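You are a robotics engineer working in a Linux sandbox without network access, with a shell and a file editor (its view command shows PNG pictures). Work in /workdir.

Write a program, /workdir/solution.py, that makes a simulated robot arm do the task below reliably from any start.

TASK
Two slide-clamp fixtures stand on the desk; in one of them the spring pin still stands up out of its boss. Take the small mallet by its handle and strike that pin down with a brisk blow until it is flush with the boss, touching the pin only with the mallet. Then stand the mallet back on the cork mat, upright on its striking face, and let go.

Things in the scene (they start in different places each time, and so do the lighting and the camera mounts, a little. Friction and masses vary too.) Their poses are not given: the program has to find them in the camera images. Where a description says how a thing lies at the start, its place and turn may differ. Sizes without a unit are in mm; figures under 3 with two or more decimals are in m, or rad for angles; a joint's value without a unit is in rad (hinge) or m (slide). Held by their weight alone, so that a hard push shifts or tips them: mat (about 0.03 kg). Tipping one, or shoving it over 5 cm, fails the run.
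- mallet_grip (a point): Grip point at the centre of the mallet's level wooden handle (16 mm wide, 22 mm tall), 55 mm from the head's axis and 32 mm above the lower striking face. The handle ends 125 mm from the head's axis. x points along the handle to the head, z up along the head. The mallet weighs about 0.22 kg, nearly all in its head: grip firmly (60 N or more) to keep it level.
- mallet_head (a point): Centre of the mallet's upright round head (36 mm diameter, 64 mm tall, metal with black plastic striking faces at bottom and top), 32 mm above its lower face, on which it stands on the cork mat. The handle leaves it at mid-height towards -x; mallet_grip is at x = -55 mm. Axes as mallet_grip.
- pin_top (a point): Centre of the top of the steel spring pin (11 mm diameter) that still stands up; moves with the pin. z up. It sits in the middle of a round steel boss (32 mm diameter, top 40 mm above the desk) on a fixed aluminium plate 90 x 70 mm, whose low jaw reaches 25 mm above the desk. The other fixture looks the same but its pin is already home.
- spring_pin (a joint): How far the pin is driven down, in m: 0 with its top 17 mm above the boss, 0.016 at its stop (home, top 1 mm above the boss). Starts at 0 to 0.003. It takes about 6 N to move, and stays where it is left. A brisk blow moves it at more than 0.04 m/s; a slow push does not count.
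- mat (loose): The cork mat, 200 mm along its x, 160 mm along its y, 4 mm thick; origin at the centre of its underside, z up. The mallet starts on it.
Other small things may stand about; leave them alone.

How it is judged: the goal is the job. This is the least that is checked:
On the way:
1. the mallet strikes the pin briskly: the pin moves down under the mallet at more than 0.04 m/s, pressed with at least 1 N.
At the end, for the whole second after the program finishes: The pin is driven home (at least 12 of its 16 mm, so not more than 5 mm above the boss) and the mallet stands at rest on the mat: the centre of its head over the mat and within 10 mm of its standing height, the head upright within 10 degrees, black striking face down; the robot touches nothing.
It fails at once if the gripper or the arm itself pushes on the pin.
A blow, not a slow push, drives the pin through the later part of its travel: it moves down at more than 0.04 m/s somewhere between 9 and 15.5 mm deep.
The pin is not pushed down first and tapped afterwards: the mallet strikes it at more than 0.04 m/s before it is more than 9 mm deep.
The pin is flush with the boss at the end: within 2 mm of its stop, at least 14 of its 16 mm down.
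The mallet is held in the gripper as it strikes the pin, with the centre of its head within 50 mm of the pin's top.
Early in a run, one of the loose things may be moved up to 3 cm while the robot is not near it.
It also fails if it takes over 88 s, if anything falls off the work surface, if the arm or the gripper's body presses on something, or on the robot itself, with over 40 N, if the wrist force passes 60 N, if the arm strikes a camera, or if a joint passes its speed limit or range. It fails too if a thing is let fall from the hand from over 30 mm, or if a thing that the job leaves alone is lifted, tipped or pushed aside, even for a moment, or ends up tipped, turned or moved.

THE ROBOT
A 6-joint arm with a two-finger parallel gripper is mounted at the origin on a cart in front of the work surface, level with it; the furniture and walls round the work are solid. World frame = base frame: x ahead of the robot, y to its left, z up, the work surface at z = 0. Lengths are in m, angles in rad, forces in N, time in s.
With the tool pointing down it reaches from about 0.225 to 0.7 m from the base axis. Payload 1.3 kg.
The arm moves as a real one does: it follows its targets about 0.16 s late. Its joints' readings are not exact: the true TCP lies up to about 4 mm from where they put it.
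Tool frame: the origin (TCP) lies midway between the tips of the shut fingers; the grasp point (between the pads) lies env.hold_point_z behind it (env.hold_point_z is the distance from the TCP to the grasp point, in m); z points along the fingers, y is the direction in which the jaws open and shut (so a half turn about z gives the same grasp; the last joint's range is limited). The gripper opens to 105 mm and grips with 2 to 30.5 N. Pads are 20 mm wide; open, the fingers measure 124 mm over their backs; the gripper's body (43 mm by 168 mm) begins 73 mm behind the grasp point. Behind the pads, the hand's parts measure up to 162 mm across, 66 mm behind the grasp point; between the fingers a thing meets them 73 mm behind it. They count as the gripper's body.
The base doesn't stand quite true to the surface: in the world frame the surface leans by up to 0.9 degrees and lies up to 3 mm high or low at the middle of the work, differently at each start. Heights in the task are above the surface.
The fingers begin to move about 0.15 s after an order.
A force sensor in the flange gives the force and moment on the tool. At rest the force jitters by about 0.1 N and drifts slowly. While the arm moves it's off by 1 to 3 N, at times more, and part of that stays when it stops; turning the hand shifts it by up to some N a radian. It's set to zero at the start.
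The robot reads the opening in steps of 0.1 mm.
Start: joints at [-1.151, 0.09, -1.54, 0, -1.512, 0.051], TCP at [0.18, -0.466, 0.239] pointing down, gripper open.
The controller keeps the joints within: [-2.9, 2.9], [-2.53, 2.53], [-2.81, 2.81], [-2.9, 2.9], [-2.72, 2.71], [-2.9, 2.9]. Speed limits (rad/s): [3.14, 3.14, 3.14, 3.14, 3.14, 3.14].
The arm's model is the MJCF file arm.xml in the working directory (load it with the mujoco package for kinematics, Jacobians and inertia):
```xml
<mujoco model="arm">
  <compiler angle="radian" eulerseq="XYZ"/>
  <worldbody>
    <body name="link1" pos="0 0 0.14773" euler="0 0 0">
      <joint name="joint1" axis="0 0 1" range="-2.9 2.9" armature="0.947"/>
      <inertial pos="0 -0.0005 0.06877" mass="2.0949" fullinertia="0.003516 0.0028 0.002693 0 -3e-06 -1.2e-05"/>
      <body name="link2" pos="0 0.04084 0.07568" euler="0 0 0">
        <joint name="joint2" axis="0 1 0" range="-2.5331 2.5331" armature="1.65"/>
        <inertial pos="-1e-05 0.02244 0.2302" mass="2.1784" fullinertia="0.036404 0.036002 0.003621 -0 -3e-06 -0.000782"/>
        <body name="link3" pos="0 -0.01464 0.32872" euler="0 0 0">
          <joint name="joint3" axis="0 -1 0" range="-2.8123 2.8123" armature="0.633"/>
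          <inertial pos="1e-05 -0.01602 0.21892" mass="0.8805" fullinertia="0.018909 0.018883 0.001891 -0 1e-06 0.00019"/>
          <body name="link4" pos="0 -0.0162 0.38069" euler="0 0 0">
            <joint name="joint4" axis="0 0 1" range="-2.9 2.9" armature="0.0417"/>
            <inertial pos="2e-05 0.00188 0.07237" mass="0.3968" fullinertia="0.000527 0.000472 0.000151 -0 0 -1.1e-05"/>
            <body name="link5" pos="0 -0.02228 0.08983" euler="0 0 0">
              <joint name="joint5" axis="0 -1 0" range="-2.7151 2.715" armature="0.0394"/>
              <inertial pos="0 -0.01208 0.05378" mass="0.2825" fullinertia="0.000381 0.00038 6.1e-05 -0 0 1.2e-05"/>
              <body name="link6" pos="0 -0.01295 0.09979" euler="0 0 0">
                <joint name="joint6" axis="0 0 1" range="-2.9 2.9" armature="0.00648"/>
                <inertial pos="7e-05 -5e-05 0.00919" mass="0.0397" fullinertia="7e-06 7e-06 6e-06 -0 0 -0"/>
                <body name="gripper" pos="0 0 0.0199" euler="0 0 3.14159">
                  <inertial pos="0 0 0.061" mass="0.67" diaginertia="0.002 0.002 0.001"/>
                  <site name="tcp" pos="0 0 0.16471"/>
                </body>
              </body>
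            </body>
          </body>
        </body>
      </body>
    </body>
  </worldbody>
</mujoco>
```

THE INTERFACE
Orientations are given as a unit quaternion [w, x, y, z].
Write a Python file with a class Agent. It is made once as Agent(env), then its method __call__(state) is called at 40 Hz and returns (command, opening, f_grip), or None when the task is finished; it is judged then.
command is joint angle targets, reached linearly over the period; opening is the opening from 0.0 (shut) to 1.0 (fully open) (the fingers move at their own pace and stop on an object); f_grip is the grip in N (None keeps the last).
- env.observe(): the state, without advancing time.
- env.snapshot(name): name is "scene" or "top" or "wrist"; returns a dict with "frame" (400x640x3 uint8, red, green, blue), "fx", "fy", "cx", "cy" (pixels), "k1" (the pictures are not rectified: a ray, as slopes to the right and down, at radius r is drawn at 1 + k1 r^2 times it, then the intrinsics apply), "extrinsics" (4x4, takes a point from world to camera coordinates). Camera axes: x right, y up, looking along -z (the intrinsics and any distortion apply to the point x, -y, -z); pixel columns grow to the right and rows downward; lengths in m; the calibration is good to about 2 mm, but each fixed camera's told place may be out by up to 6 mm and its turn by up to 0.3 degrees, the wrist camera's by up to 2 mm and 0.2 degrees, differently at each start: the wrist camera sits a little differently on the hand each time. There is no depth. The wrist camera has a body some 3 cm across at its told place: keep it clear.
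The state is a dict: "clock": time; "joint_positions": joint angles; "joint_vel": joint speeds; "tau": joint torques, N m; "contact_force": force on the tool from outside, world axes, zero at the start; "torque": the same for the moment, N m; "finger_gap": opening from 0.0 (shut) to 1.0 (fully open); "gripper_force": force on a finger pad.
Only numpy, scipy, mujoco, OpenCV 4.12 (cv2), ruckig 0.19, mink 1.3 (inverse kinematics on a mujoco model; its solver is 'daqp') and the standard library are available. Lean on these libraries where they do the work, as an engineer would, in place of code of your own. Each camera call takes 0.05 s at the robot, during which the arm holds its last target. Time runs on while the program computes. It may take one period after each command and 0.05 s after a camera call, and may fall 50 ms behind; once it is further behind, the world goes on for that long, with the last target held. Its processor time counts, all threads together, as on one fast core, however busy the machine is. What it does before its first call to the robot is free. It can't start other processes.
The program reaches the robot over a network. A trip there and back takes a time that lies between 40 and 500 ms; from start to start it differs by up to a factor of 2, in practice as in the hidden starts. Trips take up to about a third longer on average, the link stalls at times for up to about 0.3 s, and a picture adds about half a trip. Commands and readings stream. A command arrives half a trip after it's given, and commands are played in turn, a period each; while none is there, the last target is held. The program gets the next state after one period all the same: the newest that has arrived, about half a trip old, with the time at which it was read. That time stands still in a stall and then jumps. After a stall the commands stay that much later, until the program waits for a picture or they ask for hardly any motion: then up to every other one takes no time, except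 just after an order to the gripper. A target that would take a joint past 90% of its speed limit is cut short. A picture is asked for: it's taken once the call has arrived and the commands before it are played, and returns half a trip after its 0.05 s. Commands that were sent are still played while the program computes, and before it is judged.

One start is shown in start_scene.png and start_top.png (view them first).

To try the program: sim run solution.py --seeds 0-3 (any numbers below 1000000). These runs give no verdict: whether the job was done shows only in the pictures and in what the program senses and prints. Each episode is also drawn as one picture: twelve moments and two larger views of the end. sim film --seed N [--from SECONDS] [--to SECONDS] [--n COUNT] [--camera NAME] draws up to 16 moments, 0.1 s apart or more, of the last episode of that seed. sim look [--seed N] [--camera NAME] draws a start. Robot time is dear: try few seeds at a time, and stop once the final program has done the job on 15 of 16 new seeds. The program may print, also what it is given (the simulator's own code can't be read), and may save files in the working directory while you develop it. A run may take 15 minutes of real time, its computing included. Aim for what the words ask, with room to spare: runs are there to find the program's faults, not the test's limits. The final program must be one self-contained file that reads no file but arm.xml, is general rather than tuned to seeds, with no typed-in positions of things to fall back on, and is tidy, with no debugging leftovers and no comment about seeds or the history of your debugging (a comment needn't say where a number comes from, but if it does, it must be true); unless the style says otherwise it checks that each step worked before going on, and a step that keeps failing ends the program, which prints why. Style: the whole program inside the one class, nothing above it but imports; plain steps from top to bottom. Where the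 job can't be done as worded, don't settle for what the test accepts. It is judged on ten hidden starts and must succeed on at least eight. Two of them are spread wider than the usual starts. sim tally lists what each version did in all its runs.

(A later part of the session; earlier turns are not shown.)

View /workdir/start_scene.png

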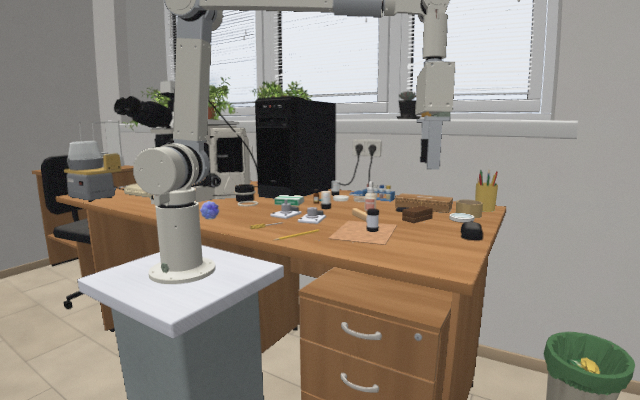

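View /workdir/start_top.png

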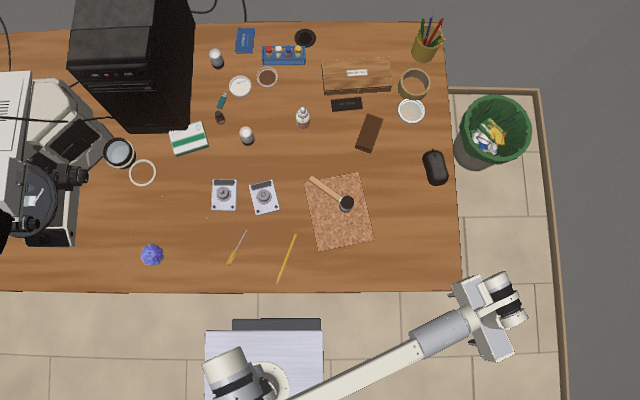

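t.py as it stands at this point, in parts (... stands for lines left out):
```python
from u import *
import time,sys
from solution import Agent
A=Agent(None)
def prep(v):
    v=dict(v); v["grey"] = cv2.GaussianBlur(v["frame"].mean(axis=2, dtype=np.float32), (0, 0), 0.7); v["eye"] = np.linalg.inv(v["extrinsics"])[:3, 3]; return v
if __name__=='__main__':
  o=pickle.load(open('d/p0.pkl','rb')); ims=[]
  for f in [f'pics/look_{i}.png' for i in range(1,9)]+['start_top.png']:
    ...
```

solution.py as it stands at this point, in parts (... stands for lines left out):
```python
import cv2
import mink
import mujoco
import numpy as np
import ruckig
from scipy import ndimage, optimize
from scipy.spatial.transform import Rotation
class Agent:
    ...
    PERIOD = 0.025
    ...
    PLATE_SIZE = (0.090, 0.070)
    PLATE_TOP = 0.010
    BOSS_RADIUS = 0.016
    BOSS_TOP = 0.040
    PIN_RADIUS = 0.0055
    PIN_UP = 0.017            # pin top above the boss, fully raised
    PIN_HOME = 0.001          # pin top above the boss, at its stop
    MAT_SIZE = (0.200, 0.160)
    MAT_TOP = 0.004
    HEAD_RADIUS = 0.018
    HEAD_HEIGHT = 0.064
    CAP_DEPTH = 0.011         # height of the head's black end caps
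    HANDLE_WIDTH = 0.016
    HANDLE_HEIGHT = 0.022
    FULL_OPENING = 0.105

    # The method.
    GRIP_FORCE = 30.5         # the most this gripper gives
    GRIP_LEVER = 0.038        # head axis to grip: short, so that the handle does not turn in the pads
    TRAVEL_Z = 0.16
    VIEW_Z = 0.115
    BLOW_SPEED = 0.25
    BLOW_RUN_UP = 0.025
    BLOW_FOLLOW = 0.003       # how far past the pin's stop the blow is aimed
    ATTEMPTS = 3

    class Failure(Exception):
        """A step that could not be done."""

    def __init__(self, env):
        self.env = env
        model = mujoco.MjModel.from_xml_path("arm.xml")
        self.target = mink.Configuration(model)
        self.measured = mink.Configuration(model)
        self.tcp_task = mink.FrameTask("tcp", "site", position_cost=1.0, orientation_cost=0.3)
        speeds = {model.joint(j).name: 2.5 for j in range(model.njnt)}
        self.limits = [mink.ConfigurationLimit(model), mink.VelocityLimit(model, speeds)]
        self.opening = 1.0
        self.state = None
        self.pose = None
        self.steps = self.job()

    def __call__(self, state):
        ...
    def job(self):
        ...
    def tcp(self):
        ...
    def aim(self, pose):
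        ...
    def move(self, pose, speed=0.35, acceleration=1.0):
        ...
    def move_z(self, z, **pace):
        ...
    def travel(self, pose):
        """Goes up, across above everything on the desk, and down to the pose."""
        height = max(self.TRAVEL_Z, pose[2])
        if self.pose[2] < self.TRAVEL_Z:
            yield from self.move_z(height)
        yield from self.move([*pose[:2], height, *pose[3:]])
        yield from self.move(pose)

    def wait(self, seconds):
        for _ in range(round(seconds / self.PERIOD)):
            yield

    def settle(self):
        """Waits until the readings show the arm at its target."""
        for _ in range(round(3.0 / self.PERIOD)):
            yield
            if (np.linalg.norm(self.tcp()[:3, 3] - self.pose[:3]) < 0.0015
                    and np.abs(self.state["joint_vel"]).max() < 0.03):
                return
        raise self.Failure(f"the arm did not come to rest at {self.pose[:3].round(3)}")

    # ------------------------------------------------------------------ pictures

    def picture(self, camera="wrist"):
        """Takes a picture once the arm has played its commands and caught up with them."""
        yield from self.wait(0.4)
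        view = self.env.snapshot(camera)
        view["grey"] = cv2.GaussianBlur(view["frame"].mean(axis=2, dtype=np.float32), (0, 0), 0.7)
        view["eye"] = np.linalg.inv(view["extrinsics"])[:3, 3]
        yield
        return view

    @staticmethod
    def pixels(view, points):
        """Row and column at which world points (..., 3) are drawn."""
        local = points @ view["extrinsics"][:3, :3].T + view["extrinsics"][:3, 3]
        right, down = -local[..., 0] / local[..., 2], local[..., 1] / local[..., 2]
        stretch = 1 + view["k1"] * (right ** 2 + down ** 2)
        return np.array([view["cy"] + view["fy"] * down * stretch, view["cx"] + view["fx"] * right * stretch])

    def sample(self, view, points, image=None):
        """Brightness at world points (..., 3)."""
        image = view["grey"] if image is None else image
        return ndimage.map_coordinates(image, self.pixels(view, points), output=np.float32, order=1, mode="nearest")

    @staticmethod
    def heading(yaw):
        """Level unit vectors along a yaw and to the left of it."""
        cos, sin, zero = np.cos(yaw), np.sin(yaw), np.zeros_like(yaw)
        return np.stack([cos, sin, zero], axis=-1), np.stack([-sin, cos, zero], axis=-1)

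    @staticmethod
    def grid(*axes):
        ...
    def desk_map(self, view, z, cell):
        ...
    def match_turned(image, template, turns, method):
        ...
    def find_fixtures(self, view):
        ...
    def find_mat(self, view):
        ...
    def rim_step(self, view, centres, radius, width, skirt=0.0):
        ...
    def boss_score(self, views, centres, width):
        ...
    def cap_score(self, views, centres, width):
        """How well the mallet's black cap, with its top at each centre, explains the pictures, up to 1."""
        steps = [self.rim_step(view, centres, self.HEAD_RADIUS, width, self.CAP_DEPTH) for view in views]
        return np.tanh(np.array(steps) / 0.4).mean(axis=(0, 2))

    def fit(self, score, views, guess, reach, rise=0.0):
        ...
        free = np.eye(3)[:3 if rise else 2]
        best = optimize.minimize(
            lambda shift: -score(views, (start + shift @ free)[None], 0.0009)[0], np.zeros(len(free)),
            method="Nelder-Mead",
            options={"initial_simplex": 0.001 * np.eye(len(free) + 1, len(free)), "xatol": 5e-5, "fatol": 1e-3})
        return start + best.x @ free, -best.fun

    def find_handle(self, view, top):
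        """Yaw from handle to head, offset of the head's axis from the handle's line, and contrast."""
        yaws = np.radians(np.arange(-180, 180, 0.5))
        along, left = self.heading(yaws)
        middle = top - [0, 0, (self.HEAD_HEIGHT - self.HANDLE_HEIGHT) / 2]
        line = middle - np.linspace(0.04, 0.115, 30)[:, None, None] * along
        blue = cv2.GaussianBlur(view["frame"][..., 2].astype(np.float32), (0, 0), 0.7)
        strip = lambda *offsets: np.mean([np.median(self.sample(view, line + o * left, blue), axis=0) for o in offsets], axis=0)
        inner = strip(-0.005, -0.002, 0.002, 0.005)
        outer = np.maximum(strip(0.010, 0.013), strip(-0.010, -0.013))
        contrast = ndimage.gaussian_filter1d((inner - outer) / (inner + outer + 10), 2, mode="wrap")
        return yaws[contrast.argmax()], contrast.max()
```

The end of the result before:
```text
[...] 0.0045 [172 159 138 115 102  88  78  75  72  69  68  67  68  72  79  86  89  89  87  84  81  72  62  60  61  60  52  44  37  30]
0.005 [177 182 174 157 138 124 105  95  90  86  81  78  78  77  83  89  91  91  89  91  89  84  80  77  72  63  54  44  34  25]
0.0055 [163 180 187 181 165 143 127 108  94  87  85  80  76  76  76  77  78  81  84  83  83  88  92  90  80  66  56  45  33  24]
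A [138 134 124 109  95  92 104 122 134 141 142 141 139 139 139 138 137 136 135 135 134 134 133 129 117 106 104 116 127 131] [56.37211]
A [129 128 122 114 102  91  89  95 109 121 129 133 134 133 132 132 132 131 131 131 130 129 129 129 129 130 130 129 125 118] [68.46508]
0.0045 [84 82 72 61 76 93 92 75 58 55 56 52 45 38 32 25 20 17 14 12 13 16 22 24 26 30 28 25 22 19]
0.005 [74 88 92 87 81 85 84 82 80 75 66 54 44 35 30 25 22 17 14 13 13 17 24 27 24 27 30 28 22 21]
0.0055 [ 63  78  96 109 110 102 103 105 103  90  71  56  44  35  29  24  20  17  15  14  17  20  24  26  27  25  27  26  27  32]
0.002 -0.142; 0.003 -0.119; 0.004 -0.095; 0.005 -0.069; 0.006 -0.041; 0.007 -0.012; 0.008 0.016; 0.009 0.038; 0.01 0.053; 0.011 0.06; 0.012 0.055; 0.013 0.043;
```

```bash
cd /workdir; cat > job.txt <<'E'
    def survey(self):
        """Rough places of the fixtures, the mat and the mallet from the top camera."""
        for _ in range(self.ATTEMPTS):
            view = yield from self.picture("top")
            fixtures, mat = self.find_fixtures(view), self.find_mat(view)
            if fixtures and mat is not None:
                guess = np.array([*mat, self.MAT_TOP + self.HEAD_HEIGHT])
                cap, quality = self.fit(self.cap_score, [view], guess, reach=0.11)
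                if quality > 0.15:
                    return fixtures, mat, cap, self.find_handle(view, cap)[0]
        raise self.Failure("the top camera does not show the fixtures, the mat and the mallet")

    def choose_fixture(self, fixtures):
        """Looks closely at the fixtures until it finds the raised pin; returns the centre of its boss's top."""
        for guess in fixtures[:2] * 2:
            boss, pin = yield from self.inspect(guess)
            if pin is not None and pin > self.PIN_UP / 2:
                return boss
        raise self.Failure("no fixture with a raised pin was found")

    def inspect(self, guess):
        """Centre of a boss's top and the height of the pin above it (None if no boss is seen)."""
        views = yield from self.stereo(guess, self.azimuth(guess), back=0.055, side=0.095)
        boss, quality = self.fit(self.boss_score, views, guess, reach=0.024, rise=0.012)
        print('boss',round(self.state['clock'],1),boss.round(4),round(quality,2),round(self.pin_height(views,boss),4))#DEV
        return boss, self.pin_height(views, boss) if quality > 0.45 else None

    def locate_mallet(self, cap, yaw):
        """Centre of the head's top face and the yaw from handle to head, by the wrist camera."""
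        for _ in range(self.ATTEMPTS):
            views = yield from self.stereo(cap, self.wrist_yaw(cap, yaw, 2.4), back=0.025, side=0.05, rise=0.025)
            found, quality = self.fit(self.cap_score, views, cap, reach=0.05)
            found, quality = self.fit(self.cap_score, views, found, reach=0.006, rise=0.012)
            yaws, contrasts = np.transpose([self.find_handle(view, found) for view in views])
            print('mallet',round(self.state['clock'],1),cap.round(4),round(yaw,3),found.round(4),round(quality,2),yaws.round(3),contrasts.round(3))#DEV
            if quality > 0.35:
                cap, yaw = found, yaws[contrasts.argmax()]
                if np.cos(yaws[0] - yaws[1]) > np.cos(0.1):
                    return cap, np.angle(np.exp(1j * yaws).sum())
        raise self.Failure("the wrist camera does not show the mallet clearly")

    def take_mallet(self, cap, yaw):
        """Grips the handle close to the head and lifts the mallet; returns the height of the mat's top."""
        for _ in range(self.ATTEMPTS):
            cap, yaw = yield from self.locate_mallet(cap, yaw)
            grasp_yaw = self.wrist_yaw(cap, yaw, 2.75)
            # Deep enough for the pads to cover the handle's whole height.
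            tip = cap - self.GRIP_LEVER * self.heading(grasp_yaw)[0]
            tip[2] -= self.HEAD_HEIGHT / 2 + self.env.hold_point_z + 0.004
            self.opening = 0.6
            yield from self.move([*tip[:2], cap[2] + 0.02, grasp_yaw, 0.0])
            yield from self.settle()
            yield from self.move_z(tip[2], speed=0.12)
            yield from self.settle()
            yield from self.work_fingers(0.0)
            print('grip',self.state['finger_gap']*105,self.state['gripper_force'])#DEV
            if self.holds_handle():
                view = yield from self.picture()
                held, quality = self.fit(self.cap_score, [view], cap, reach=0.012)
                tcp = self.tcp_of(view)
                self.cap_in_tool = (held - tcp[:3, 3]) @ tcp[:3, :3]
                print('held',held.round(4),quality,self.cap_in_tool.round(4))#DEV
                if quality > 0.35:
                    yield from self.move_z(tip[2] + 0.02, speed=0.06, acceleration=0.3)
                    yield from self.move_z(self.TRAVEL_Z)
                    return cap[2] - self.HEAD_HEIGHT
            yield from self.work_fingers(0.6)
            yield from self.move_z(self.TRAVEL_Z, speed=0.15)
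            self.opening = 1.0
        raise self.Failure("the fingers did not close on the mallet's handle")

    def drive_pin(self, boss):
        """Strikes the pin and looks at the result, aiming deeper if need be; returns whether it is flush."""
        yaw = self.azimuth(boss)
        above = boss + [0, 0, self.PIN_UP + self.BLOW_RUN_UP]
        for attempt in range(self.ATTEMPTS):
            yield from self.travel(self.pose_for_face(above, yaw))
            yield from self.measure_tilt()
            yield from self.move(self.pose_for_face(above, yaw))
            yield from self.settle()
            through = boss + [0, 0, self.PIN_HOME - self.BLOW_FOLLOW - 0.002 * attempt]
            self.mark='blow'#DEV
            yield from self.move(self.pose_for_face(through, yaw), speed=self.BLOW_SPEED, acceleration=4.0)
            yield from self.wait(0.25)
            yield from self.move(self.pose_for_face(above, yaw))
            yield from self.measure_tilt()
            self.mark=''#DEV
            seen, pin = yield from self.inspect(boss)
            if pin is not None:
                boss = seen
                if pin < 0.0045:
                    return True
            return False#DEV
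        return False

    def stand_mallet(self, spot):
        """Lowers the head until the mat carries it, lets go, and checks that the mallet stands."""
        yaw = self.azimuth(spot)
        yield from self.travel(self.pose_for_face(spot + [0, 0, 0.02], yaw))
        yield from self.measure_tilt()
        self.mark='place'#DEV
        hanging = None
        for clearance in np.arange(0.005, -0.006, -0.001):
            yield from self.move(self.pose_for_face(spot + [0, 0, clearance], yaw), speed=0.05)
            load = yield from self.handle_moment()
            hanging = load if hanging is None else hanging
            print('place',round(clearance,4),np.round(load-hanging,3))#DEV
            if abs(load[0] - hanging[0]) > 1.5:
                break
        self.mark=''#DEV
        yield from self.work_fingers(0.6)
        yield from self.move_z(self.TRAVEL_Z, speed=0.15)
        self.opening = 1.0
        standing = spot + [0, 0, self.HEAD_HEIGHT]
        cap, _ = yield from self.locate_mallet(standing, yaw)
        if np.linalg.norm(cap - standing) > 0.015:
            raise self.Failure("the mallet is not standing where it was put down")

    # ------------------------------------------------------------------ the hand and the held mallet

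    def work_fingers(self, opening):
        """Orders an opening and waits until the fingers have moved and stopped."""
        self.opening = opening
        start = self.state["finger_gap"]
        readings = []
        for _ in range(round(4.0 / self.PERIOD)):
            yield
            readings.append((self.state["clock"], self.state["finger_gap"]))
            now, gap = readings[-1]
            earlier = [g for t, g in readings if t < now - 0.25]
            if earlier and abs(gap - earlier[-1]) < 0.003 and abs(gap - start) > 0.05:
                return
        raise self.Failure("the fingers do not move")

    def holds_handle(self):
        return abs(self.state["finger_gap"] * self.FULL_OPENING - self.HANDLE_WIDTH) < 0.004

    def handle_moment(self):
        yield from self.wait(0.2)
        yield from self.settle()
        yield from self.wait(0.5)
        loads = []
        for _ in range(8):
            yield
            loads.append([self.state["contact_force"][2], self.state["torque"] @ self.heading(self.pose[3])[1]])
        return np.mean(loads, axis=0)

    def tcp_of(self, view):
        return self.tcp()

    def in_tool(self, below_cap, tilt):
        """Tool coordinates of a point on the head's axis when the mallet has turned head-up in the pads."""
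        pivot = np.array([0, 0, self.cap_in_tool[2] + self.HEAD_HEIGHT / 2])
        point = self.cap_in_tool + [0, 0, below_cap]
        return pivot + Rotation.from_euler("y", tilt).apply(point - pivot)

    def measure_tilt(self):
        """Finds how far the mallet has turned in the pads from where its cap shows in the wrist picture."""
        view = yield from self.picture()
        tcp = self.tcp_of(view)
        tilts = np.radians(np.arange(-30, 30, 0.25))
        caps = self.in_tool(0.0, tilts) @ tcp[:3, :3].T + tcp[:3, 3]
        scores = self.cap_score([view], caps, 0.0015)
        print('tilt',round(self.state['clock'],1),np.degrees(tilts[scores.argmax()]).round(2),scores.max().round(2))#DEV
        if not self.holds_handle() or scores.max() < 0.25:
            raise self.Failure("the mallet has slipped out of the grip")
        self.tilt = tilts[scores.argmax()]

    def pose_for_face(self, point, yaw):
        """The pose that puts the centre of the lower striking face at the point, with the head upright."""
        turn = Rotation.from_euler("ZYX", [yaw, self.tilt, np.pi])
        return [*(point - turn.apply(self.in_tool(self.HEAD_HEIGHT, self.tilt))), yaw, self.tilt]
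E
python - <<'E'
s=open('solution.py').read()
s=s.replace('#JOB\n',open('job.txt').read())
s=s.replace("        self.pose = None\n","        self.pose = None\n        self.cap_in_tool = None\n        self.tilt = 0.0\n")
s=s.replace("    CAP_DEPTH = 0.011         # height of the head's black end caps\n","    CAP_RADIUS = 0.0172       # outline of the head's black end caps as the cameras show it\n    CAP_DEPTH = 0.010\n").replace("    HEAD_RADIUS = 0.018\n","").replace("self.HEAD_RADIUS","self.CAP_RADIUS")
s=s.replace('''    def wait(self, seconds):''','''    @staticmethod
    def azimuth(point):
        return np.arctan2(point[1], point[0])

    def wrist_yaw(self, point, yaw, limit):
        """The nearest yaw over the point that turns the last joint no further than the limit."""
        turn = np.angle(np.exp(1j * (yaw - self.azimuth(point))))
        return self.azimuth(point) + np.clip(turn, -limit, limit)

    def wait(self, seconds):''')
s=s.replace('''    @staticmethod
    def pixels(''','''    def stereo(self, point, yaw, back, side, rise=0.0):
        """Two wrist pictures of a point, from either side of it, the nearer side first."""
        along, left = self.heading(yaw)
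        places = [point - back * along + sign * side * left for sign in (-1, 1)]
        near, far = sorted(([*p[:2], self.VIEW_Z + rise, yaw, 0.0] for p in places),
                           key=lambda pose: np.linalg.norm(pose[:2] - self.pose[:2]))
        yield from self.travel(near)
        first = yield from self.picture()
        yield from self.move(far)
        second = yield from self.picture()
        return [first, second]

    @staticmethod
    def pixels(''')
s=s.replace('''    def find_handle(''','''    def pin_height(self, views, boss):
        """Height of the pin above the boss: how far up its dark wall reaches on the side facing the camera."""
        heights = np.arange(0.0, 0.024, 0.00025)
        tops = []
        for view in views:
            facing, sideways = self.heading(self.azimuth(view["eye"] - boss))
            light = self.sample(view, boss + 0.011 * np.array([facing, sideways, -sideways])).mean()
            wall = self.sample(view, boss + self.PIN_RADIUS * facing + np.outer(heights, [0, 0, 1]))
            darkest = wall[heights < 0.006].argmin()
            lit = (wall > (light + wall[darkest]) / 2) & (heights > heights[darkest])
            tops.append(heights[lit.argmax() if lit.any() else -1])
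        return np.mean(tops)

    def find_handle(''')
open('solution.py','w').write(s)
E
mv solution.py src.py; sed -i 's/from solution/from src/' t.py
cat > devtail.txt <<'E'


import pickle, os
Base=Agent
class Agent(Base):
    def __init__(s,env):
        super().__init__(env); s.log=[]; s.views=[]; s.mark=''
    def picture(s,camera='wrist'):
        v=yield from super().picture(camera)
        s.views.append({**{k:x for k,x in v.items() if k!='grey'},'t':s.state['clock'],'T':s.tcp(),'cam':camera}); return v
    def __call__(s,st):
        r=super().__call__(st)
        s.log.append((dict(st),s.pose.copy(),s.tcp(),s.mark))
        if r is None:
            n='d/r%08x.pkl'%(int(s.views[0]['frame'].astype(int).sum())); pickle.dump((s.views,s.log),open(n,'wb')); print(n)
        return r
E
cat > mk.sh <<'E'
cat src.py devtail.txt > dev.py; grep -v '#DEV' src.py > solution.py
E
sh mk.sh; sim run dev.py --seeds 0
```

```text
seed 0: ran (51.23 s, 0.17 s of it while the program computed)
  peaks (forces smoothed over 0.04 s; joint_speed as a share of its limit): {'wrist_N': 4.47, 'joint_speed': 0.51}
  printed:
    [[ 0.547  0.15   0.01   0.991]
     [ 0.607 -0.129  0.01   0.989]
     [ 0.697  0.222  0.01   0.774]]
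    mat [ 0.427 -0.315  0.004] 0.9168103
    boss 6.3 [0.5434 0.1482 0.0458] 0.69 0.0034
    boss 11.4 [ 0.6042 -0.1308  0.0445] 0.68 0.017
    mallet 16.7 [ 0.4925 -0.2789  0.068 ] 1.422 [ 0.494  -0.2819  0.0683] 0.83 [1.396 1.414] [0.167 0.148]
    grip 15.817961165048546 30.070549249649048
    held [ 0.495  -0.282   0.0683] 0.8902019262313843 [ 0.038   0.001  -0.0475]
    tilt 25.8 -0.75 0.86
    tilt 28.1 -0.75 0.86
    boss 32.8 [ 0.6042 -0.1309  0.0444] 0.67 0.0054
    tilt 35.9 -0.25 0.88
    place 0.005 [0. 0.]
    place 0.004 [-0.259 -0.016]
    place 0.003 [-0.375  0.019]
    place 0.002 [-0.215  0.021]
    place 0.001 [-0.727  0.015]
    place 0.0 [-0.321  0.015]
    place -0.001 [3.628 0.176]
    mallet 49.6 [ 0.427  -0.315   0.0683] -0.636 [ 0.4278 -0.3156  0.0671] 0.84 [-0.62  -0.628] [0.164 0.174]
    Stopped: the pin is still not flush after repeated blows
    d/r0608ca94.pkl
seed 0 drawn, picture: /workdir/pics/film_3_0.png
1 run
```

```bash
cd /workdir; cat > t3.py <<'E'
from t import *
np.set_printoptions(linewidth=220,suppress=True)
V,L=pickle.load(open(sys.argv[1],'rb'))
for st,p,T,m in L:
    if m=='blow': print(round(st['clock'],3),(p[2]*1e3).round(1),(T[:3,3]*1e3).round(1),st['contact_force'].round(1),st['torque'].round(3))
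I=[v['frame'][...,::-1] for v in V[1:]]; I+= [I[0]*0]*(-len(I)%4)
cv2.imwrite('m.png',cv2.resize(np.vstack([np.hstack(I[r:r+4]) for r in range(0,len(I),4)]),None,fx=.75,fy=.75))
E
python t3.py d/r0608ca94.pkl
```

View /workdir/m.png

View /workdir/pics/film_3_0.png

```text
26.058 102.8 [ 567.4 -121.8  103.2] [-9.3 -2.8 -0.6] [-0.065  0.377  0.056]
26.058 101.3 [ 567.4 -121.8  103.2] [-9.3 -2.8 -0.6] [-0.065  0.377  0.056]
26.083 97.6 [ 567.4 -121.8  103.2] [-9.3 -2.7 -0.8] [-0.059  0.38   0.07 ]
26.108 92.0 [ 567.4 -121.8  103.1] [-9.1 -2.8 -0.6] [-0.074  0.378  0.067]
26.175 85.8 [ 567.3 -121.8  103. ] [-9.3 -2.8 -1.3] [-0.081  0.382  0.063]
26.192 79.6 [ 567.3 -121.8  103. ] [-9.5 -2.9 -1.3] [-0.076  0.391  0.079]
26.2 73.3 [ 567.2 -121.8  103. ] [-9.6 -3.2 -1.4] [-0.085  0.376  0.06 ]
26.225 67.3 [ 567.2 -121.8  102.9] [-9.4 -2.9 -1.2] [-0.087  0.389  0.069]
26.25 62.4 [ 567.2 -121.8  102.9] [-9.3 -3.  -1.2] [-0.085  0.395  0.067]
26.3 59.8 [ 567.3 -121.8  102.6] [-9.1 -2.8 -2. ] [-0.087  0.372  0.07 ]
26.325 59.0 [ 567.3 -121.8  102.3] [-9.8 -3.1 -1.7] [-0.087  0.405  0.066]
26.35 59.0 [ 567.2 -121.8  101.9] [-9.2 -3.3 -1.8] [-0.089  0.392  0.067]
26.375 59.0 [ 567.2 -121.8  101.3] [-9.2 -3.6 -1.4] [-0.082  0.382  0.07 ]
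26.392 59.0 [ 567.1 -121.8  100.9] [-9.3 -3.5 -1.5] [-0.081  0.393  0.068]
26.408 59.0 [ 567.  -121.8  100.4] [-9.5 -3.3 -1.9] [-0.081  0.385  0.072]
26.433 59.0 [ 566.7 -121.7   99.7] [-9.5 -3.8 -2.2] [-0.09   0.39   0.064]
26.458 59.0 [ 566.5 -121.7   99.3] [-9.4 -3.2 -2.4] [-0.095  0.402  0.072]
26.475 59.0 [ 566.4 -121.7   99.1] [-9.5 -3.3 -2.4] [-0.085  0.405  0.067]
26.5 59.0 [ 566.3 -121.6   99. ] [-9.8 -3.  -2. ] [-0.076  0.421  0.064]
26.55 59.0 [ 566.5 -121.7   99.3] [-9.7 -2.8 -2.3] [-0.072  0.427  0.076]
26.575 59.0 [ 566.9 -121.7   99.3] [-9.6 -3.1 -1.3] [-0.073  0.415  0.064]
26.592 59.0 [ 567.3 -121.8   99. ] [-10.   -3.4  -1.1] [-0.104  0.397  0.073]
26.6 59.1 [ 567.4 -121.8   98.7] [-9.8 -3.2 -1.6] [-0.116  0.383  0.057]
26.625 59.4 [ 568.  -121.9   97.7] [-10.1  -2.8  -2.3] [-0.094  0.416  0.076]
26.65 60.4 [ 568.6 -122.    96.2] [-9.5 -2.  -0.6] [-0.069  0.4    0.058]
26.708 61.9 [ 569.7 -122.1   88.8] [-9.1 -2.4 -1.3] [-0.074  0.344  0.061]
26.733 64.1 [ 569.6 -122.    84.2] [-8.9 -3.8 -2.1] [-0.096  0.34   0.061]
26.758 66.9 [ 569.3 -121.9   79.4] [-9.3 -3.6 -3.4] [-0.079  0.364  0.06 ]
26.783 70.4 [ 568.6 -121.8   74.7] [-9.9 -3.6 -3.3] [-0.077  0.395  0.065]
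26.792 74.4 [ 568.4 -121.8   73.4] [-11.1  -1.8   0. ] [0.067 0.353 0.109]
26.817 78.9 [ 568.3 -121.7   70.3] [-10.8  -2.3   2.6] [0.054 0.31  0.096]
26.842 83.6 [ 568.4 -121.7   68.1] [-11.7  -2.4   1.9] [-0.     0.407  0.077]
26.867 88.0 [ 568.4 -121.7   66.5] [-12.   -1.7   2.2] [0.032 0.475 0.082]
26.892 92.0 [ 568.6 -121.8   65.5] [-10.9  -1.4   2.2] [0.001 0.436 0.072]
26.917 95.4 [ 568.8 -121.9   64.7] [-10.6  -2.    2.4] [-0.026  0.445  0.077]
26.917 98.2 [ 568.8 -121.9   64.7] [-10.6  -2.    2.4] [-0.026  0.445  0.077]
26.917 100.3 [ 568.8 -121.9   64.7] [-10.6  -2.    2.4] [-0.026  0.445  0.077]
26.917 101.8 [ 568.8 -121.9   64.7] [-10.6  -2.    2.4] [-0.026  0.445  0.077]
26.917 102.7 [ 568.8 -121.9   64.7] [-10.6  -2.    2.4] [-0.026  0.445  0.077]
26.917 103.0 [ 568.8 -121.9   64.7] [-10.6  -2.    2.4] [-0.026  0.445  0.077]
26.917 103.0 [ 568.8 -121.9   64.7] [-10.6  -2.    2.4] [-0.026  0.445  0.077]
26.917 103.0 [ 568.8 -121.9   64.7] [-10.6  -2.    2.4] [-0.026  0.445  0.077]
27.133 103.0 [ 569.1 -121.9   62. ] [-9.  -2.1  2.6] [-0.02   0.234  0.076]
27.158 103.0 [ 569.1 -121.9   62. ] [-9.  -2.1  2.6] [-0.021  0.231  0.074]
27.183 103.0 [ 569.  -121.9   62. ] [-7.5 -2.3  1.9] [-0.062  0.002  0.075]
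27.208 103.0 [ 568.8 -121.9   62.1] [-8.4 -2.6  2. ] [-0.109  0.052  0.074]
27.233 103.0 [ 568.4 -121.9   62. ] [-7.8 -2.2  1.8] [-0.11   0.037  0.069]
27.25 103.0 [ 568.1 -121.8   62.1] [-7.7 -2.6  1.9] [-0.109  0.027  0.066]
27.267 103.0 [ 567.9 -121.8   62.1] [-7.5 -2.5  2.2] [-0.132  0.005  0.057]
27.292 103.0 [ 567.7 -121.8   62.1] [-7.3 -2.6  1.8] [-0.128 -0.009  0.068]
27.317 103.0 [ 567.5 -121.7   62.1] [-7.5 -2.6  1.9] [-0.13   0.001  0.06 ]
27.325 103.0 [ 567.4 -121.7   62.1] [-7.2 -2.4  2.2] [-0.135 -0.018  0.068]
27.35 103.0 [ 567.3 -121.7   62.1] [-7.5 -2.7  2.1] [-0.139 -0.03   0.068]
27.375 103.0 [ 567.  -121.7   62.1] [-7.1 -2.9  2.4] [-0.139 -0.06   0.064]
27.417 103.0 [ 566.1 -121.5   62.2] [-7.5 -2.6  2.4] [-0.124 -0.031  0.061]
27.442 103.0 [ 565.1 -121.3   62.7] [-8.2 -3.  -0.3] [-0.113  0.171  0.068]
27.483 103.0 [ 563.  -121.    64.4] [-9.8 -2.3 -3.4] [-0.07   0.459  0.067]
27.508 103.0 [ 562.2 -120.8   66.5] [-9.1 -1.8 -3.1] [-0.058  0.469  0.07 ]
```

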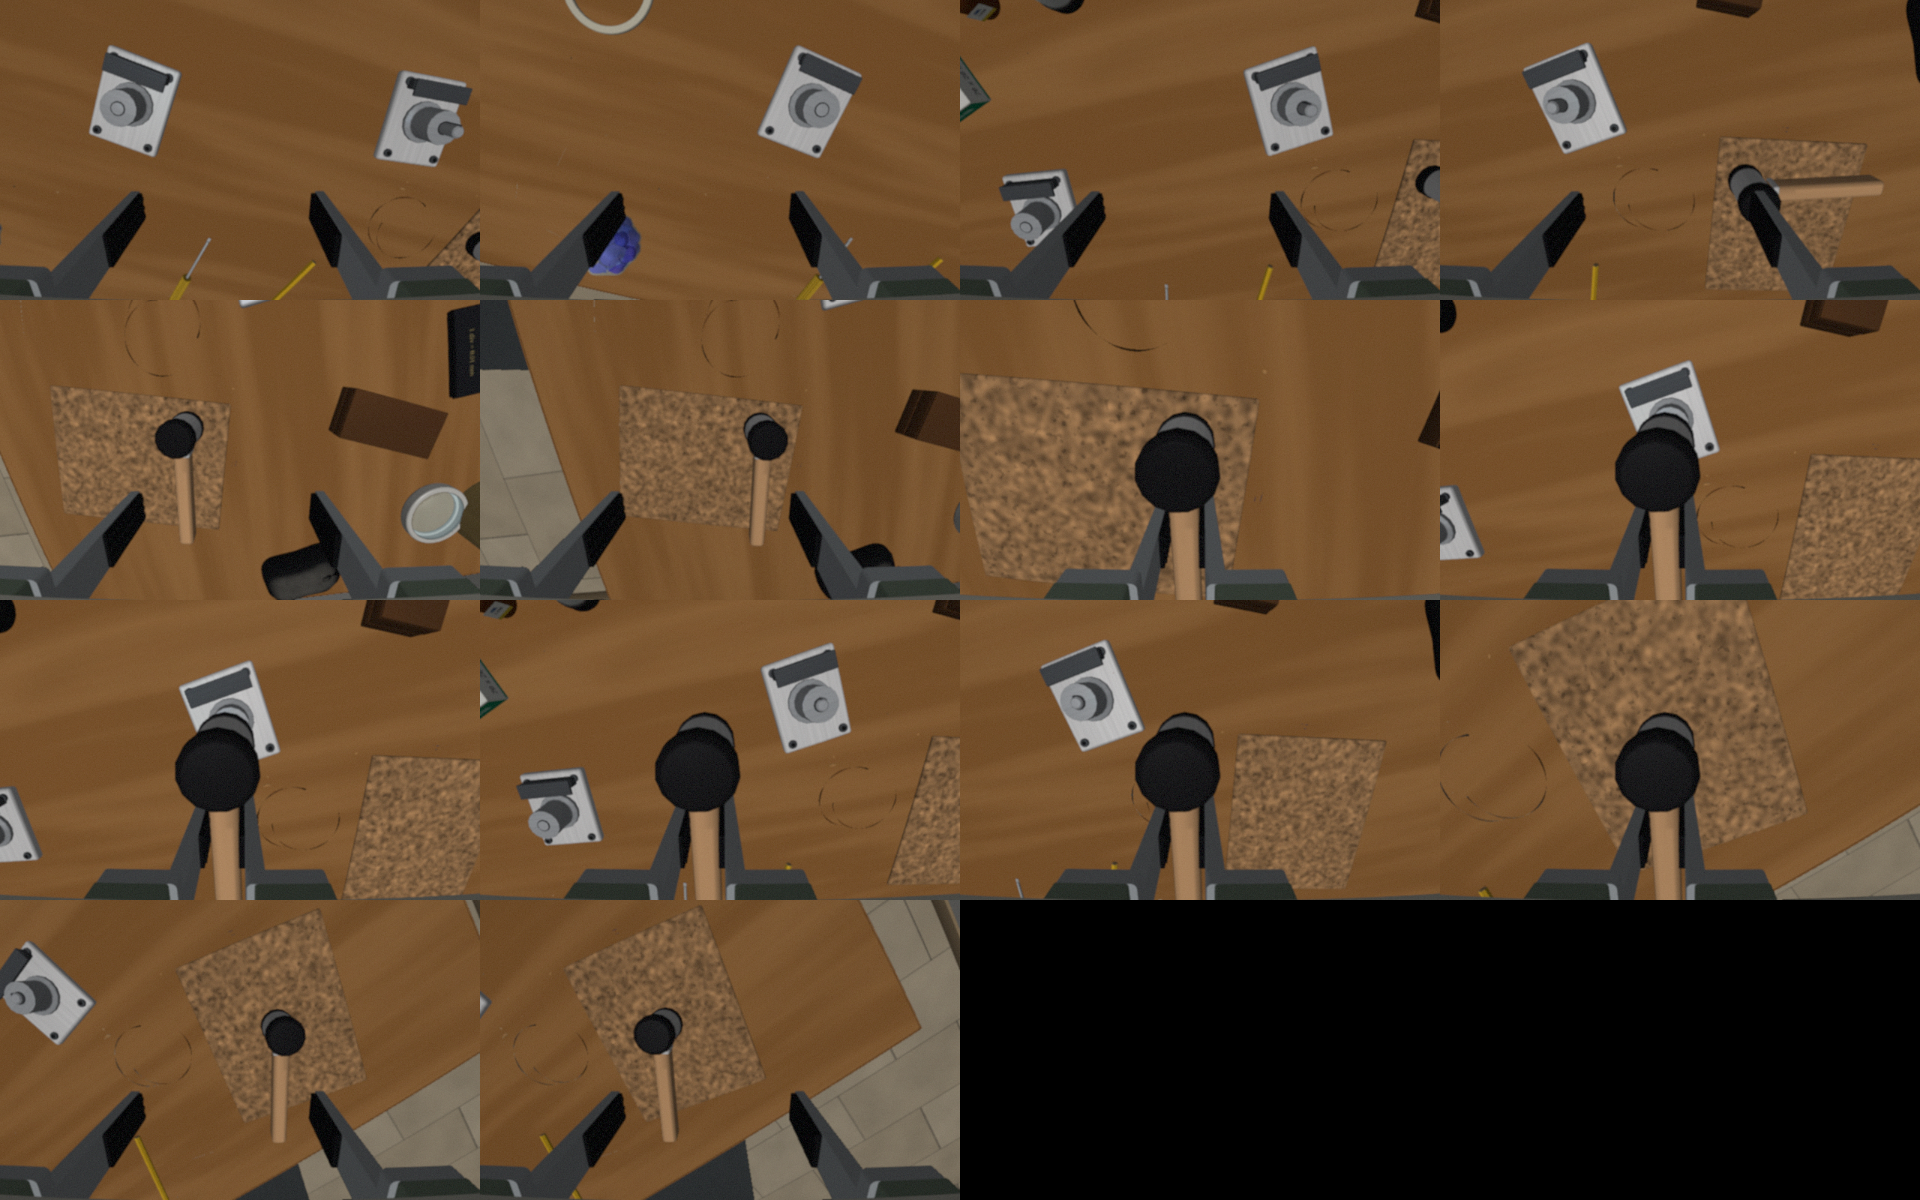

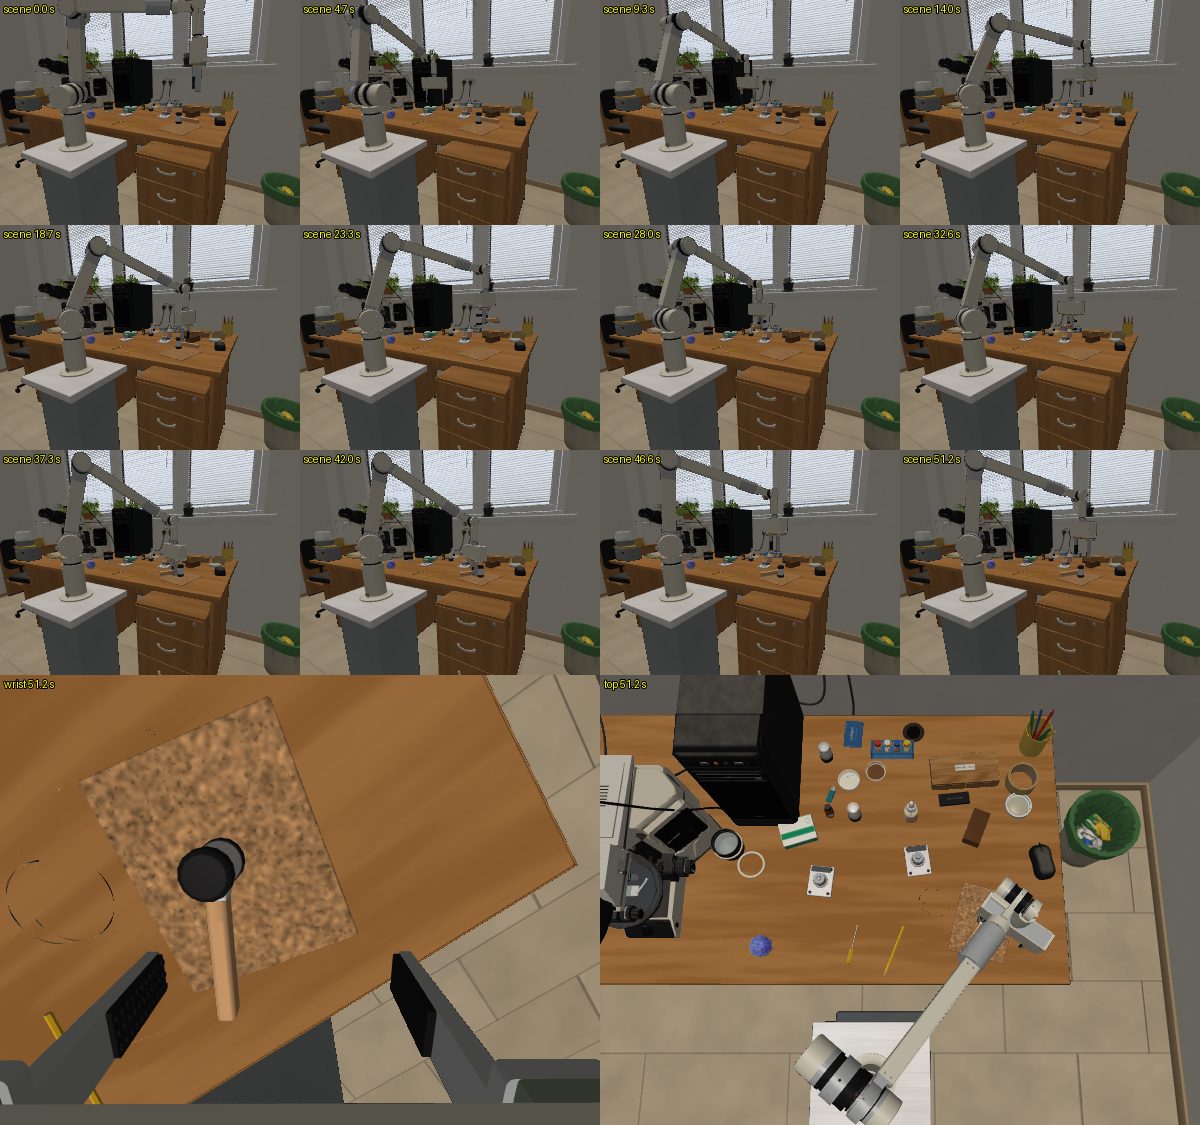

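```bash
cd /workdir; cat > t4.py <<'E'
from t import *
np.set_printoptions(linewidth=220,suppress=True)
V,L=pickle.load(open('d/r0608ca94.pkl','rb')); V=[prep(v) for v in V]
for z in np.arange(0.001,0.011,0.001):
    P=A.grid(np.arange(0.42,0.46,0.001),np.arange(-0.32,-0.28,0.001),[z]); print(round(z,3),np.corrcoef(A.sample(V[5],P).ravel(),A.sample(V[6],P).ravel())[0,1].round(3),end='; ')
print()
for r in (0.0168,0.0172,0.0176):
  for d in (0.008,0.010,0.012,0.014):
    A.CAP_RADIUS=r;A.CAP_DEPTH=d; h,s=A.fit(A.cap_score,V[5:7],np.array([.492,-.279,.068]),0.01,0.006); print(r,d,h.round(4),round(s,3),A.fit(A.cap_score,V[7:8],h,0.01,0.006))
hs=np.arange(-4,26)*0.001
for i in (3,10):
  b,s=A.fit(A.boss_score,V[i:i+2],np.array([.604,-.131,.044]),0.01,0.006)
  for v in V[i:i+2]:
        d=v['eye']-b; d[2]=0; d/=np.linalg.norm(d)
        print(A.sample(v,b+0.0055*d+hs[:,None]*[0,0,1]).round().astype(int))
cv2.imwrite('m.png',cv2.convertScaleAbs(np.hstack([ortho(V[i],b,(.025,.025),b[2],0.0001)[...,::-1] for i in (3,10,11)]),alpha=1.4))
E
python t4.py
```

View /workdir/m.png

```text
0.001 0.117; 0.002 0.128; 0.003 0.139; 0.004 0.149; 0.005 0.158; 0.006 0.165; 0.007 0.17; 0.008 0.171; 0.009 0.17; 0.01 0.166; 
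0.0168 0.008 [ 0.4941 -0.2814  0.0693] 0.821 (array([ 0.49572678, -0.28051572,  0.07205469]), np.float64(0.8883270025253296))
0.0168 0.01 [ 0.494  -0.2815  0.0696] 0.836 (array([ 0.49543743, -0.28089526,  0.07125636]), np.float64(0.8958285450935364))
0.0168 0.012 [ 0.494  -0.2817  0.0696] 0.836 (array([ 0.49537816, -0.28106877,  0.07094662]), np.float64(0.9015290141105652))
0.0168 0.014 [ 0.494  -0.2818  0.0698] 0.819 (array([ 0.49531901, -0.28141215,  0.07050006]), np.float64(0.9040856957435608))
0.0172 0.008 [ 0.494  -0.2817  0.0682] 0.837 (array([ 0.4951703 , -0.28150142,  0.06952878]), np.float64(0.886826753616333))
0.0172 0.01 [ 0.494  -0.2819  0.0683] 0.826 (array([ 0.49513498, -0.28151794,  0.06945765]), np.float64(0.8942382335662842))
0.0172 0.012 [ 0.4939 -0.282   0.0685] 0.801 (array([ 0.49503759, -0.28180194,  0.06898723]), np.float64(0.9012355208396912))
0.0172 0.014 [ 0.4938 -0.2821  0.0687] 0.76 (array([ 0.49492077, -0.28218856,  0.06836884]), np.float64(0.9040953516960144))
0.0176 0.008 [ 0.4939 -0.282   0.067 ] 0.802 (array([ 0.49498485, -0.28211403,  0.06781734]), np.float64(0.8878647089004517))
0.0176 0.01 [ 0.4938 -0.2821  0.0673] 0.767 (array([ 0.49470501, -0.28250251,  0.06704297]), np.float64(0.894004225730896))
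0.0176 0.012 [ 0.4937 -0.2823  0.0674] 0.719 (array([ 0.49463227, -0.28270046,  0.06668954]), np.float64(0.9010536670684814))
0.0176 0.014 [ 0.4936 -0.2822  0.0675] 0.663 (array([ 0.49448792, -0.28324605,  0.06569792]), np.float64(0.9024271368980408))
[129 126 119 110  96  81  69  61  61  63  65  66  67  68  68  67  67  67  67  70  75  84  94 105 114 119 123 126 128 130]
[113  92  73  59  54  53  54  55  55  56  56  56  56  55  55  56  59  67  79  91 100 111 124 136 143 143 143 142 141 140]
[134 130 122 110  95  82  71  71  76  89 101 112 120 126 130 133 135 137 138 138 138 138 137 137 136 135 134 135 136 136]
[133 117  96  74  59  61  69  81  93 104 117 130 140 147 150 150 148 147 147 147 146 145 145 144 142 139 138 139 141 142]
```

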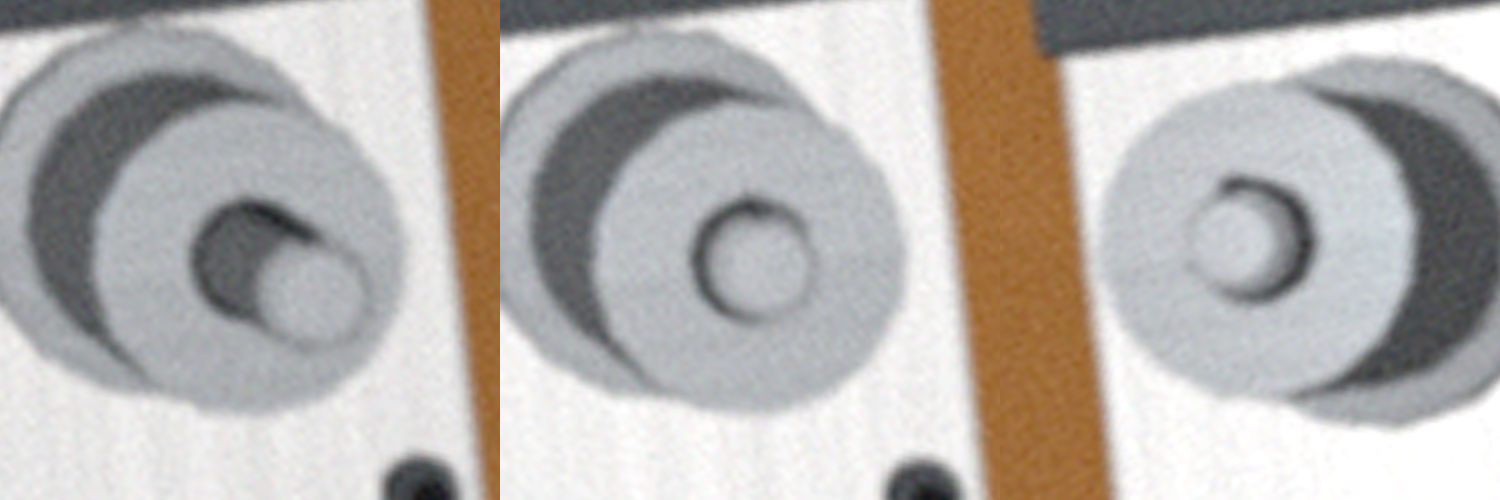

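```bash
cd /workdir; python - <<'E'
s=open('src.py').read()
def rep(a,b):
    global s
    assert a in s,a
    s=s.replace(a,b)
def between(a,b,new):
    global s
    i=s.index(a); j=s.index(b,i); s=s[:i]+new+s[j:]
rep("CAP_RADIUS = 0.0172 ","CAP_RADIUS = 0.017  "); rep("CAP_DEPTH = 0.010","CAP_DEPTH = 0.011")
rep("BLOW_FOLLOW = 0.003       # how far past the pin's stop the blow is aimed","BLOW_FOLLOW = 0.011       # how far past the pin's stop the blow is aimed: the arm gives about 1 mm per N")
between("    def settle(self)","    # ---------",'''    def settle(self):
        """Waits until the arm has played its commands and come to rest; returns a wrist picture from there."""
        for _ in range(self.ATTEMPTS + 1):
            view = yield from self.picture()
            if np.linalg.norm(view["tcp"][:3, 3] - self.pose[:3]) < 0.002:
                return view
        raise self.Failure(f"the arm did not reach {self.pose[:3].round(3)}")

''')
rep("        yield\n        return view\n","        yield\n        view[\"tcp\"] = self.tcp()\n        return view\n")
rep("self.tcp_of(view)",'view["tcp"]')
between("    def handle_moment","    def in_tool",'''    def lifting_force(self):
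        """The upward force on the tool once the arm has caught up with its commands."""
        yield from self.picture()
        readings = []
        for _ in range(6):
            readings.append(self.state["contact_force"][2])
            yield
        return np.median(readings)

''')
between("    def drive_pin","    # ---------",'''    def drive_pin(self, boss):
        """Strikes the pin and looks at the result, aiming deeper if need be; returns whether it is flush."""
        yaw = self.azimuth(boss)
        above = boss + [0, 0, self.PIN_UP + self.BLOW_RUN_UP]
        yield from self.measure_tilt()
        for attempt in range(self.ATTEMPTS):
            yield from self.travel(self.pose_for_face(above, yaw))
            yield from self.settle()
            through = boss + [0, 0, self.PIN_HOME - self.BLOW_FOLLOW - 0.003 * attempt]
            self.mark='blow'#DEV
            yield from self.move(self.pose_for_face(through, yaw), speed=self.BLOW_SPEED, acceleration=4.0)
            yield from self.wait(0.2)
            yield from self.move(self.pose_for_face(above, yaw))
            yield from self.measure_tilt()
            self.mark=''#DEV
            _, pin = yield from self.inspect(boss)
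            if pin is not None and pin < 0.0045:
                return True
        return False

    def stand_mallet(self, spot):
        """Lowers the head until the mat carries it, lets go, and checks that the mallet stands."""
        yaw = self.azimuth(spot)
        yield from self.travel(self.pose_for_face(spot + [0, 0, 0.02], yaw))
        yield from self.move(self.pose_for_face(spot + [0, 0, 0.006], yaw), speed=0.05)
        hanging = yield from self.lifting_force()
        self.mark='place'#DEV
        for depth in np.arange(0.0, 0.011, 0.002):
            yield from self.move(self.pose_for_face(spot - [0, 0, depth], yaw), speed=0.03)
            support = (yield from self.lifting_force()) - hanging
            print('place',round(depth,4),round(support,2),round(self.tcp()[2,3]-self.pose[2],4))#DEV
            if support > 1.5:
                break
        else:
            raise self.Failure("the mallet did not meet the mat")
        self.mark=''#DEV
        yield from self.work_fingers(0.6)
        yield from self.move_z(self.TRAVEL_Z, speed=0.15)
        self.opening = 1.0
        standing = spot + [0, 0, self.HEAD_HEIGHT]
        cap, _ = yield from self.locate_mallet(standing, yaw)
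        if np.linalg.norm(cap - standing) > 0.015:
            raise self.Failure("the mallet is not standing where it was put down")

''')
open('src.py','w').write(s)
E
sh mk.sh; sim run dev.py --seeds 0 | tee o.txt; python t3.py $(grep -o 'd/r.*pkl' o.txt) | cut -c1-90 | sed -n 15,70p
```

```text
seed 0: ran (48.28 s, 0.22 s of it while the program computed)
  peaks (forces smoothed over 0.04 s; joint_speed as a share of its limit): {'wrist_N': 12.77, 'joint_speed': 0.51}
  printed:
    [[ 0.547  0.15   0.01   0.991]
     [ 0.607 -0.129  0.01   0.989]
     [ 0.697  0.222  0.01   0.774]]
    mat [ 0.427 -0.315  0.004] 0.9168103
    boss 6.3 [0.5434 0.1482 0.0458] 0.69 0.0034
    boss 11.4 [ 0.6042 -0.1308  0.0446] 0.68 0.017
    mallet 16.8 [ 0.4925 -0.2789  0.068 ] 1.422 [ 0.494  -0.2818  0.069 ] 0.83 [1.396 1.414] [0.168 0.147]
    grip 15.817961165048546 30.091171860694885
    held [ 0.4952 -0.2819  0.069 ] 0.8976941108703613 [ 0.038   0.0012 -0.0475]
    tilt 24.5 0.0 0.88
    tilt 29.8 0.75 0.85
    boss 34.5 [ 0.6042 -0.1308  0.0445] 0.67 0.0039
    place 0.0 -0.3 -0.0001
    place 0.002 4.5 0.0007
    mallet 46.6 [ 0.427 -0.315  0.069] -0.636 [ 0.428  -0.3164  0.068 ] 0.84 [-0.637 -0.646] [0.169 0.172]
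    Done: the pin is home and the mallet stands on the mat.
    d/r0608ca94.pkl
seed 0 drawn, picture: /workdir/pics/film_4_0.png
1 run
28.042 51.0 [ 567.2 -121.6  102.9] [-9.7 -2.7 -1.9] [-0.073  0.402  0.075]
28.092 51.0 [ 567.1 -121.5  102.9] [-9.7 -2.6 -2.2] [-0.069  0.396  0.06 ]
28.108 51.0 [ 567.1 -121.6  102.9] [-9.7 -2.7 -2.2] [-0.074  0.392  0.073]
28.108 51.0 [ 567.1 -121.6  102.9] [-9.7 -2.7 -2.2] [-0.074  0.392  0.073]
28.117 51.0 [ 567.2 -121.6  102.9] [-9.8 -2.7 -2. ] [-0.075  0.389  0.068]
28.142 51.0 [ 567.2 -121.6  102.9] [-9.6 -2.4 -2.3] [-0.072  0.411  0.063]
28.167 51.0 [ 567.3 -121.6  102.8] [-9.6 -2.2 -1.9] [-0.076  0.42   0.075]
28.242 51.1 [ 568.2 -121.7   99.9] [-9.8 -2.5 -2.3] [-0.073  0.385  0.073]
28.25 51.5 [ 568.3 -121.7   99.2] [-9.6 -2.7 -1.5] [-0.068  0.376  0.066]
28.275 52.4 [ 568.5 -121.8   96.6] [-10.4  -2.9  -0.8] [-0.071  0.4    0.074]
28.3 54.0 [ 568.7 -121.8   93.2] [-9.2 -1.8 -0.7] [-0.066  0.352  0.062]
28.333 56.1 [ 568.7 -121.8   87.4] [-8.8 -2.1 -0.5] [-0.083  0.344  0.053]
28.358 59.0 [ 568.6 -121.8   82.3] [-10.   -2.4  -0.7] [-0.085  0.38   0.059]
28.375 62.4 [ 568.4 -121.8   78.6] [-8.1 -1.9 -1.7] [-0.049  0.359  0.064]
28.392 66.5 [ 568.2 -121.7   74.9] [-9.1 -2.2  0.8] [-0.018  0.329  0.066]
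28.417 71.1 [ 568.1 -121.7   70.1] [-11.7  -2.    4. ] [0.052 0.364 0.09 ]
28.417 76.1 [ 568.1 -121.7   70.1] [-11.7  -2.    4. ] [0.052 0.364 0.09 ]
28.417 81.2 [ 568.1 -121.7   70.1] [-11.7  -2.    4. ] [0.052 0.364 0.09 ]
28.417 86.0 [ 568.1 -121.7   70.1] [-11.7  -2.    4. ] [0.052 0.364 0.09 ]
28.417 90.3 [ 568.1 -121.7   70.1] [-11.7  -2.    4. ] [0.052 0.364 0.09 ]
28.417 94.0 [ 568.1 -121.7   70.1] [-11.7  -2.    4. ] [0.052 0.364 0.09 ]
28.417 97.0 [ 568.1 -121.7   70.1] [-11.7  -2.    4. ] [0.052 0.364 0.09 ]
28.417 99.4 [ 568.1 -121.7   70.1] [-11.7  -2.    4. ] [0.052 0.364 0.09 ]
28.417 101.2 [ 568.1 -121.7   70.1] [-11.7  -2.    4. ] [0.052 0.364 0.09 ]
28.417 102.4 [ 568.1 -121.7   70.1] [-11.7  -2.    4. ] [0.052 0.364 0.09 ]
28.692 102.9 [ 570.6 -122.    57.4] [-12.8  -1.1  11.6] [-0.012  0.682  0.063]
28.717 103.0 [ 570.6 -122.    57.4] [-12.8  -0.9  11.8] [0.007 0.714 0.052]
28.742 103.0 [ 570.7 -122.    57.4] [-13.2  -0.9  11.8] [0.006 0.705 0.064]
28.767 103.0 [ 570.7 -122.    57.4] [-13.1  -1.   11.9] [0.007 0.723 0.048]
28.792 103.0 [ 570.7 -122.    57.4] [-13.1  -0.8  11.9] [0.016 0.747 0.059]
28.817 103.0 [ 570.8 -122.    57.4] [-13.1  -1.   11.4] [0.016 0.713 0.07 ]
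28.842 103.0 [ 570.8 -122.    57.4] [-13.2  -0.6  11.4] [0.014 0.705 0.064]
28.867 103.0 [ 570.8 -122.    57.4] [-13.2  -0.6  11.6] [0.01  0.708 0.059]
28.892 103.0 [ 570.8 -122.    57.4] [-13.1  -0.9  11.6] [0.003 0.719 0.069]
28.917 103.0 [ 570.8 -122.    57.4] [-13.4  -1.   11.4] [0.003 0.718 0.065]
28.942 103.0 [ 570.8 -122.1   57.4] [-13.1  -0.8  11.6] [0.01  0.698 0.071]
28.967 103.0 [ 570.8 -122.1   57.4] [-13.1  -0.8  11.6] [0.015 0.706 0.062]
28.975 103.0 [ 570.8 -122.    57.4] [-13.3  -0.7  11.4] [0.007 0.728 0.063]
29.0 103.0 [ 570.8 -122.    57.4] [-12.4  -1.   11.4] [-0.007  0.626  0.065]
29.025 103.0 [ 570.7 -122.    57.4] [-10.   -1.1   9.6] [-0.098  0.164  0.068]
29.067 103.0 [ 570.3 -121.9   57.6] [-6.3 -2.5  6.4] [-0.182 -0.299  0.066]
29.092 103.0 [ 569.2 -121.7   57.9] [-7.1 -3.3  2.9] [-0.158 -0.016  0.076]
29.1 103.0 [ 568.6 -121.6   58. ] [-7.3 -3.1  1.6] [-0.152  0.085  0.066]
29.117 103.0 [ 567.4 -121.4   58.3] [-7.8 -2.6 -0.8] [-0.092  0.262  0.069]
29.142 103.0 [ 565.3 -121.1   58.9] [-8.7 -3.3 -3.7] [-0.087  0.436  0.068]
```

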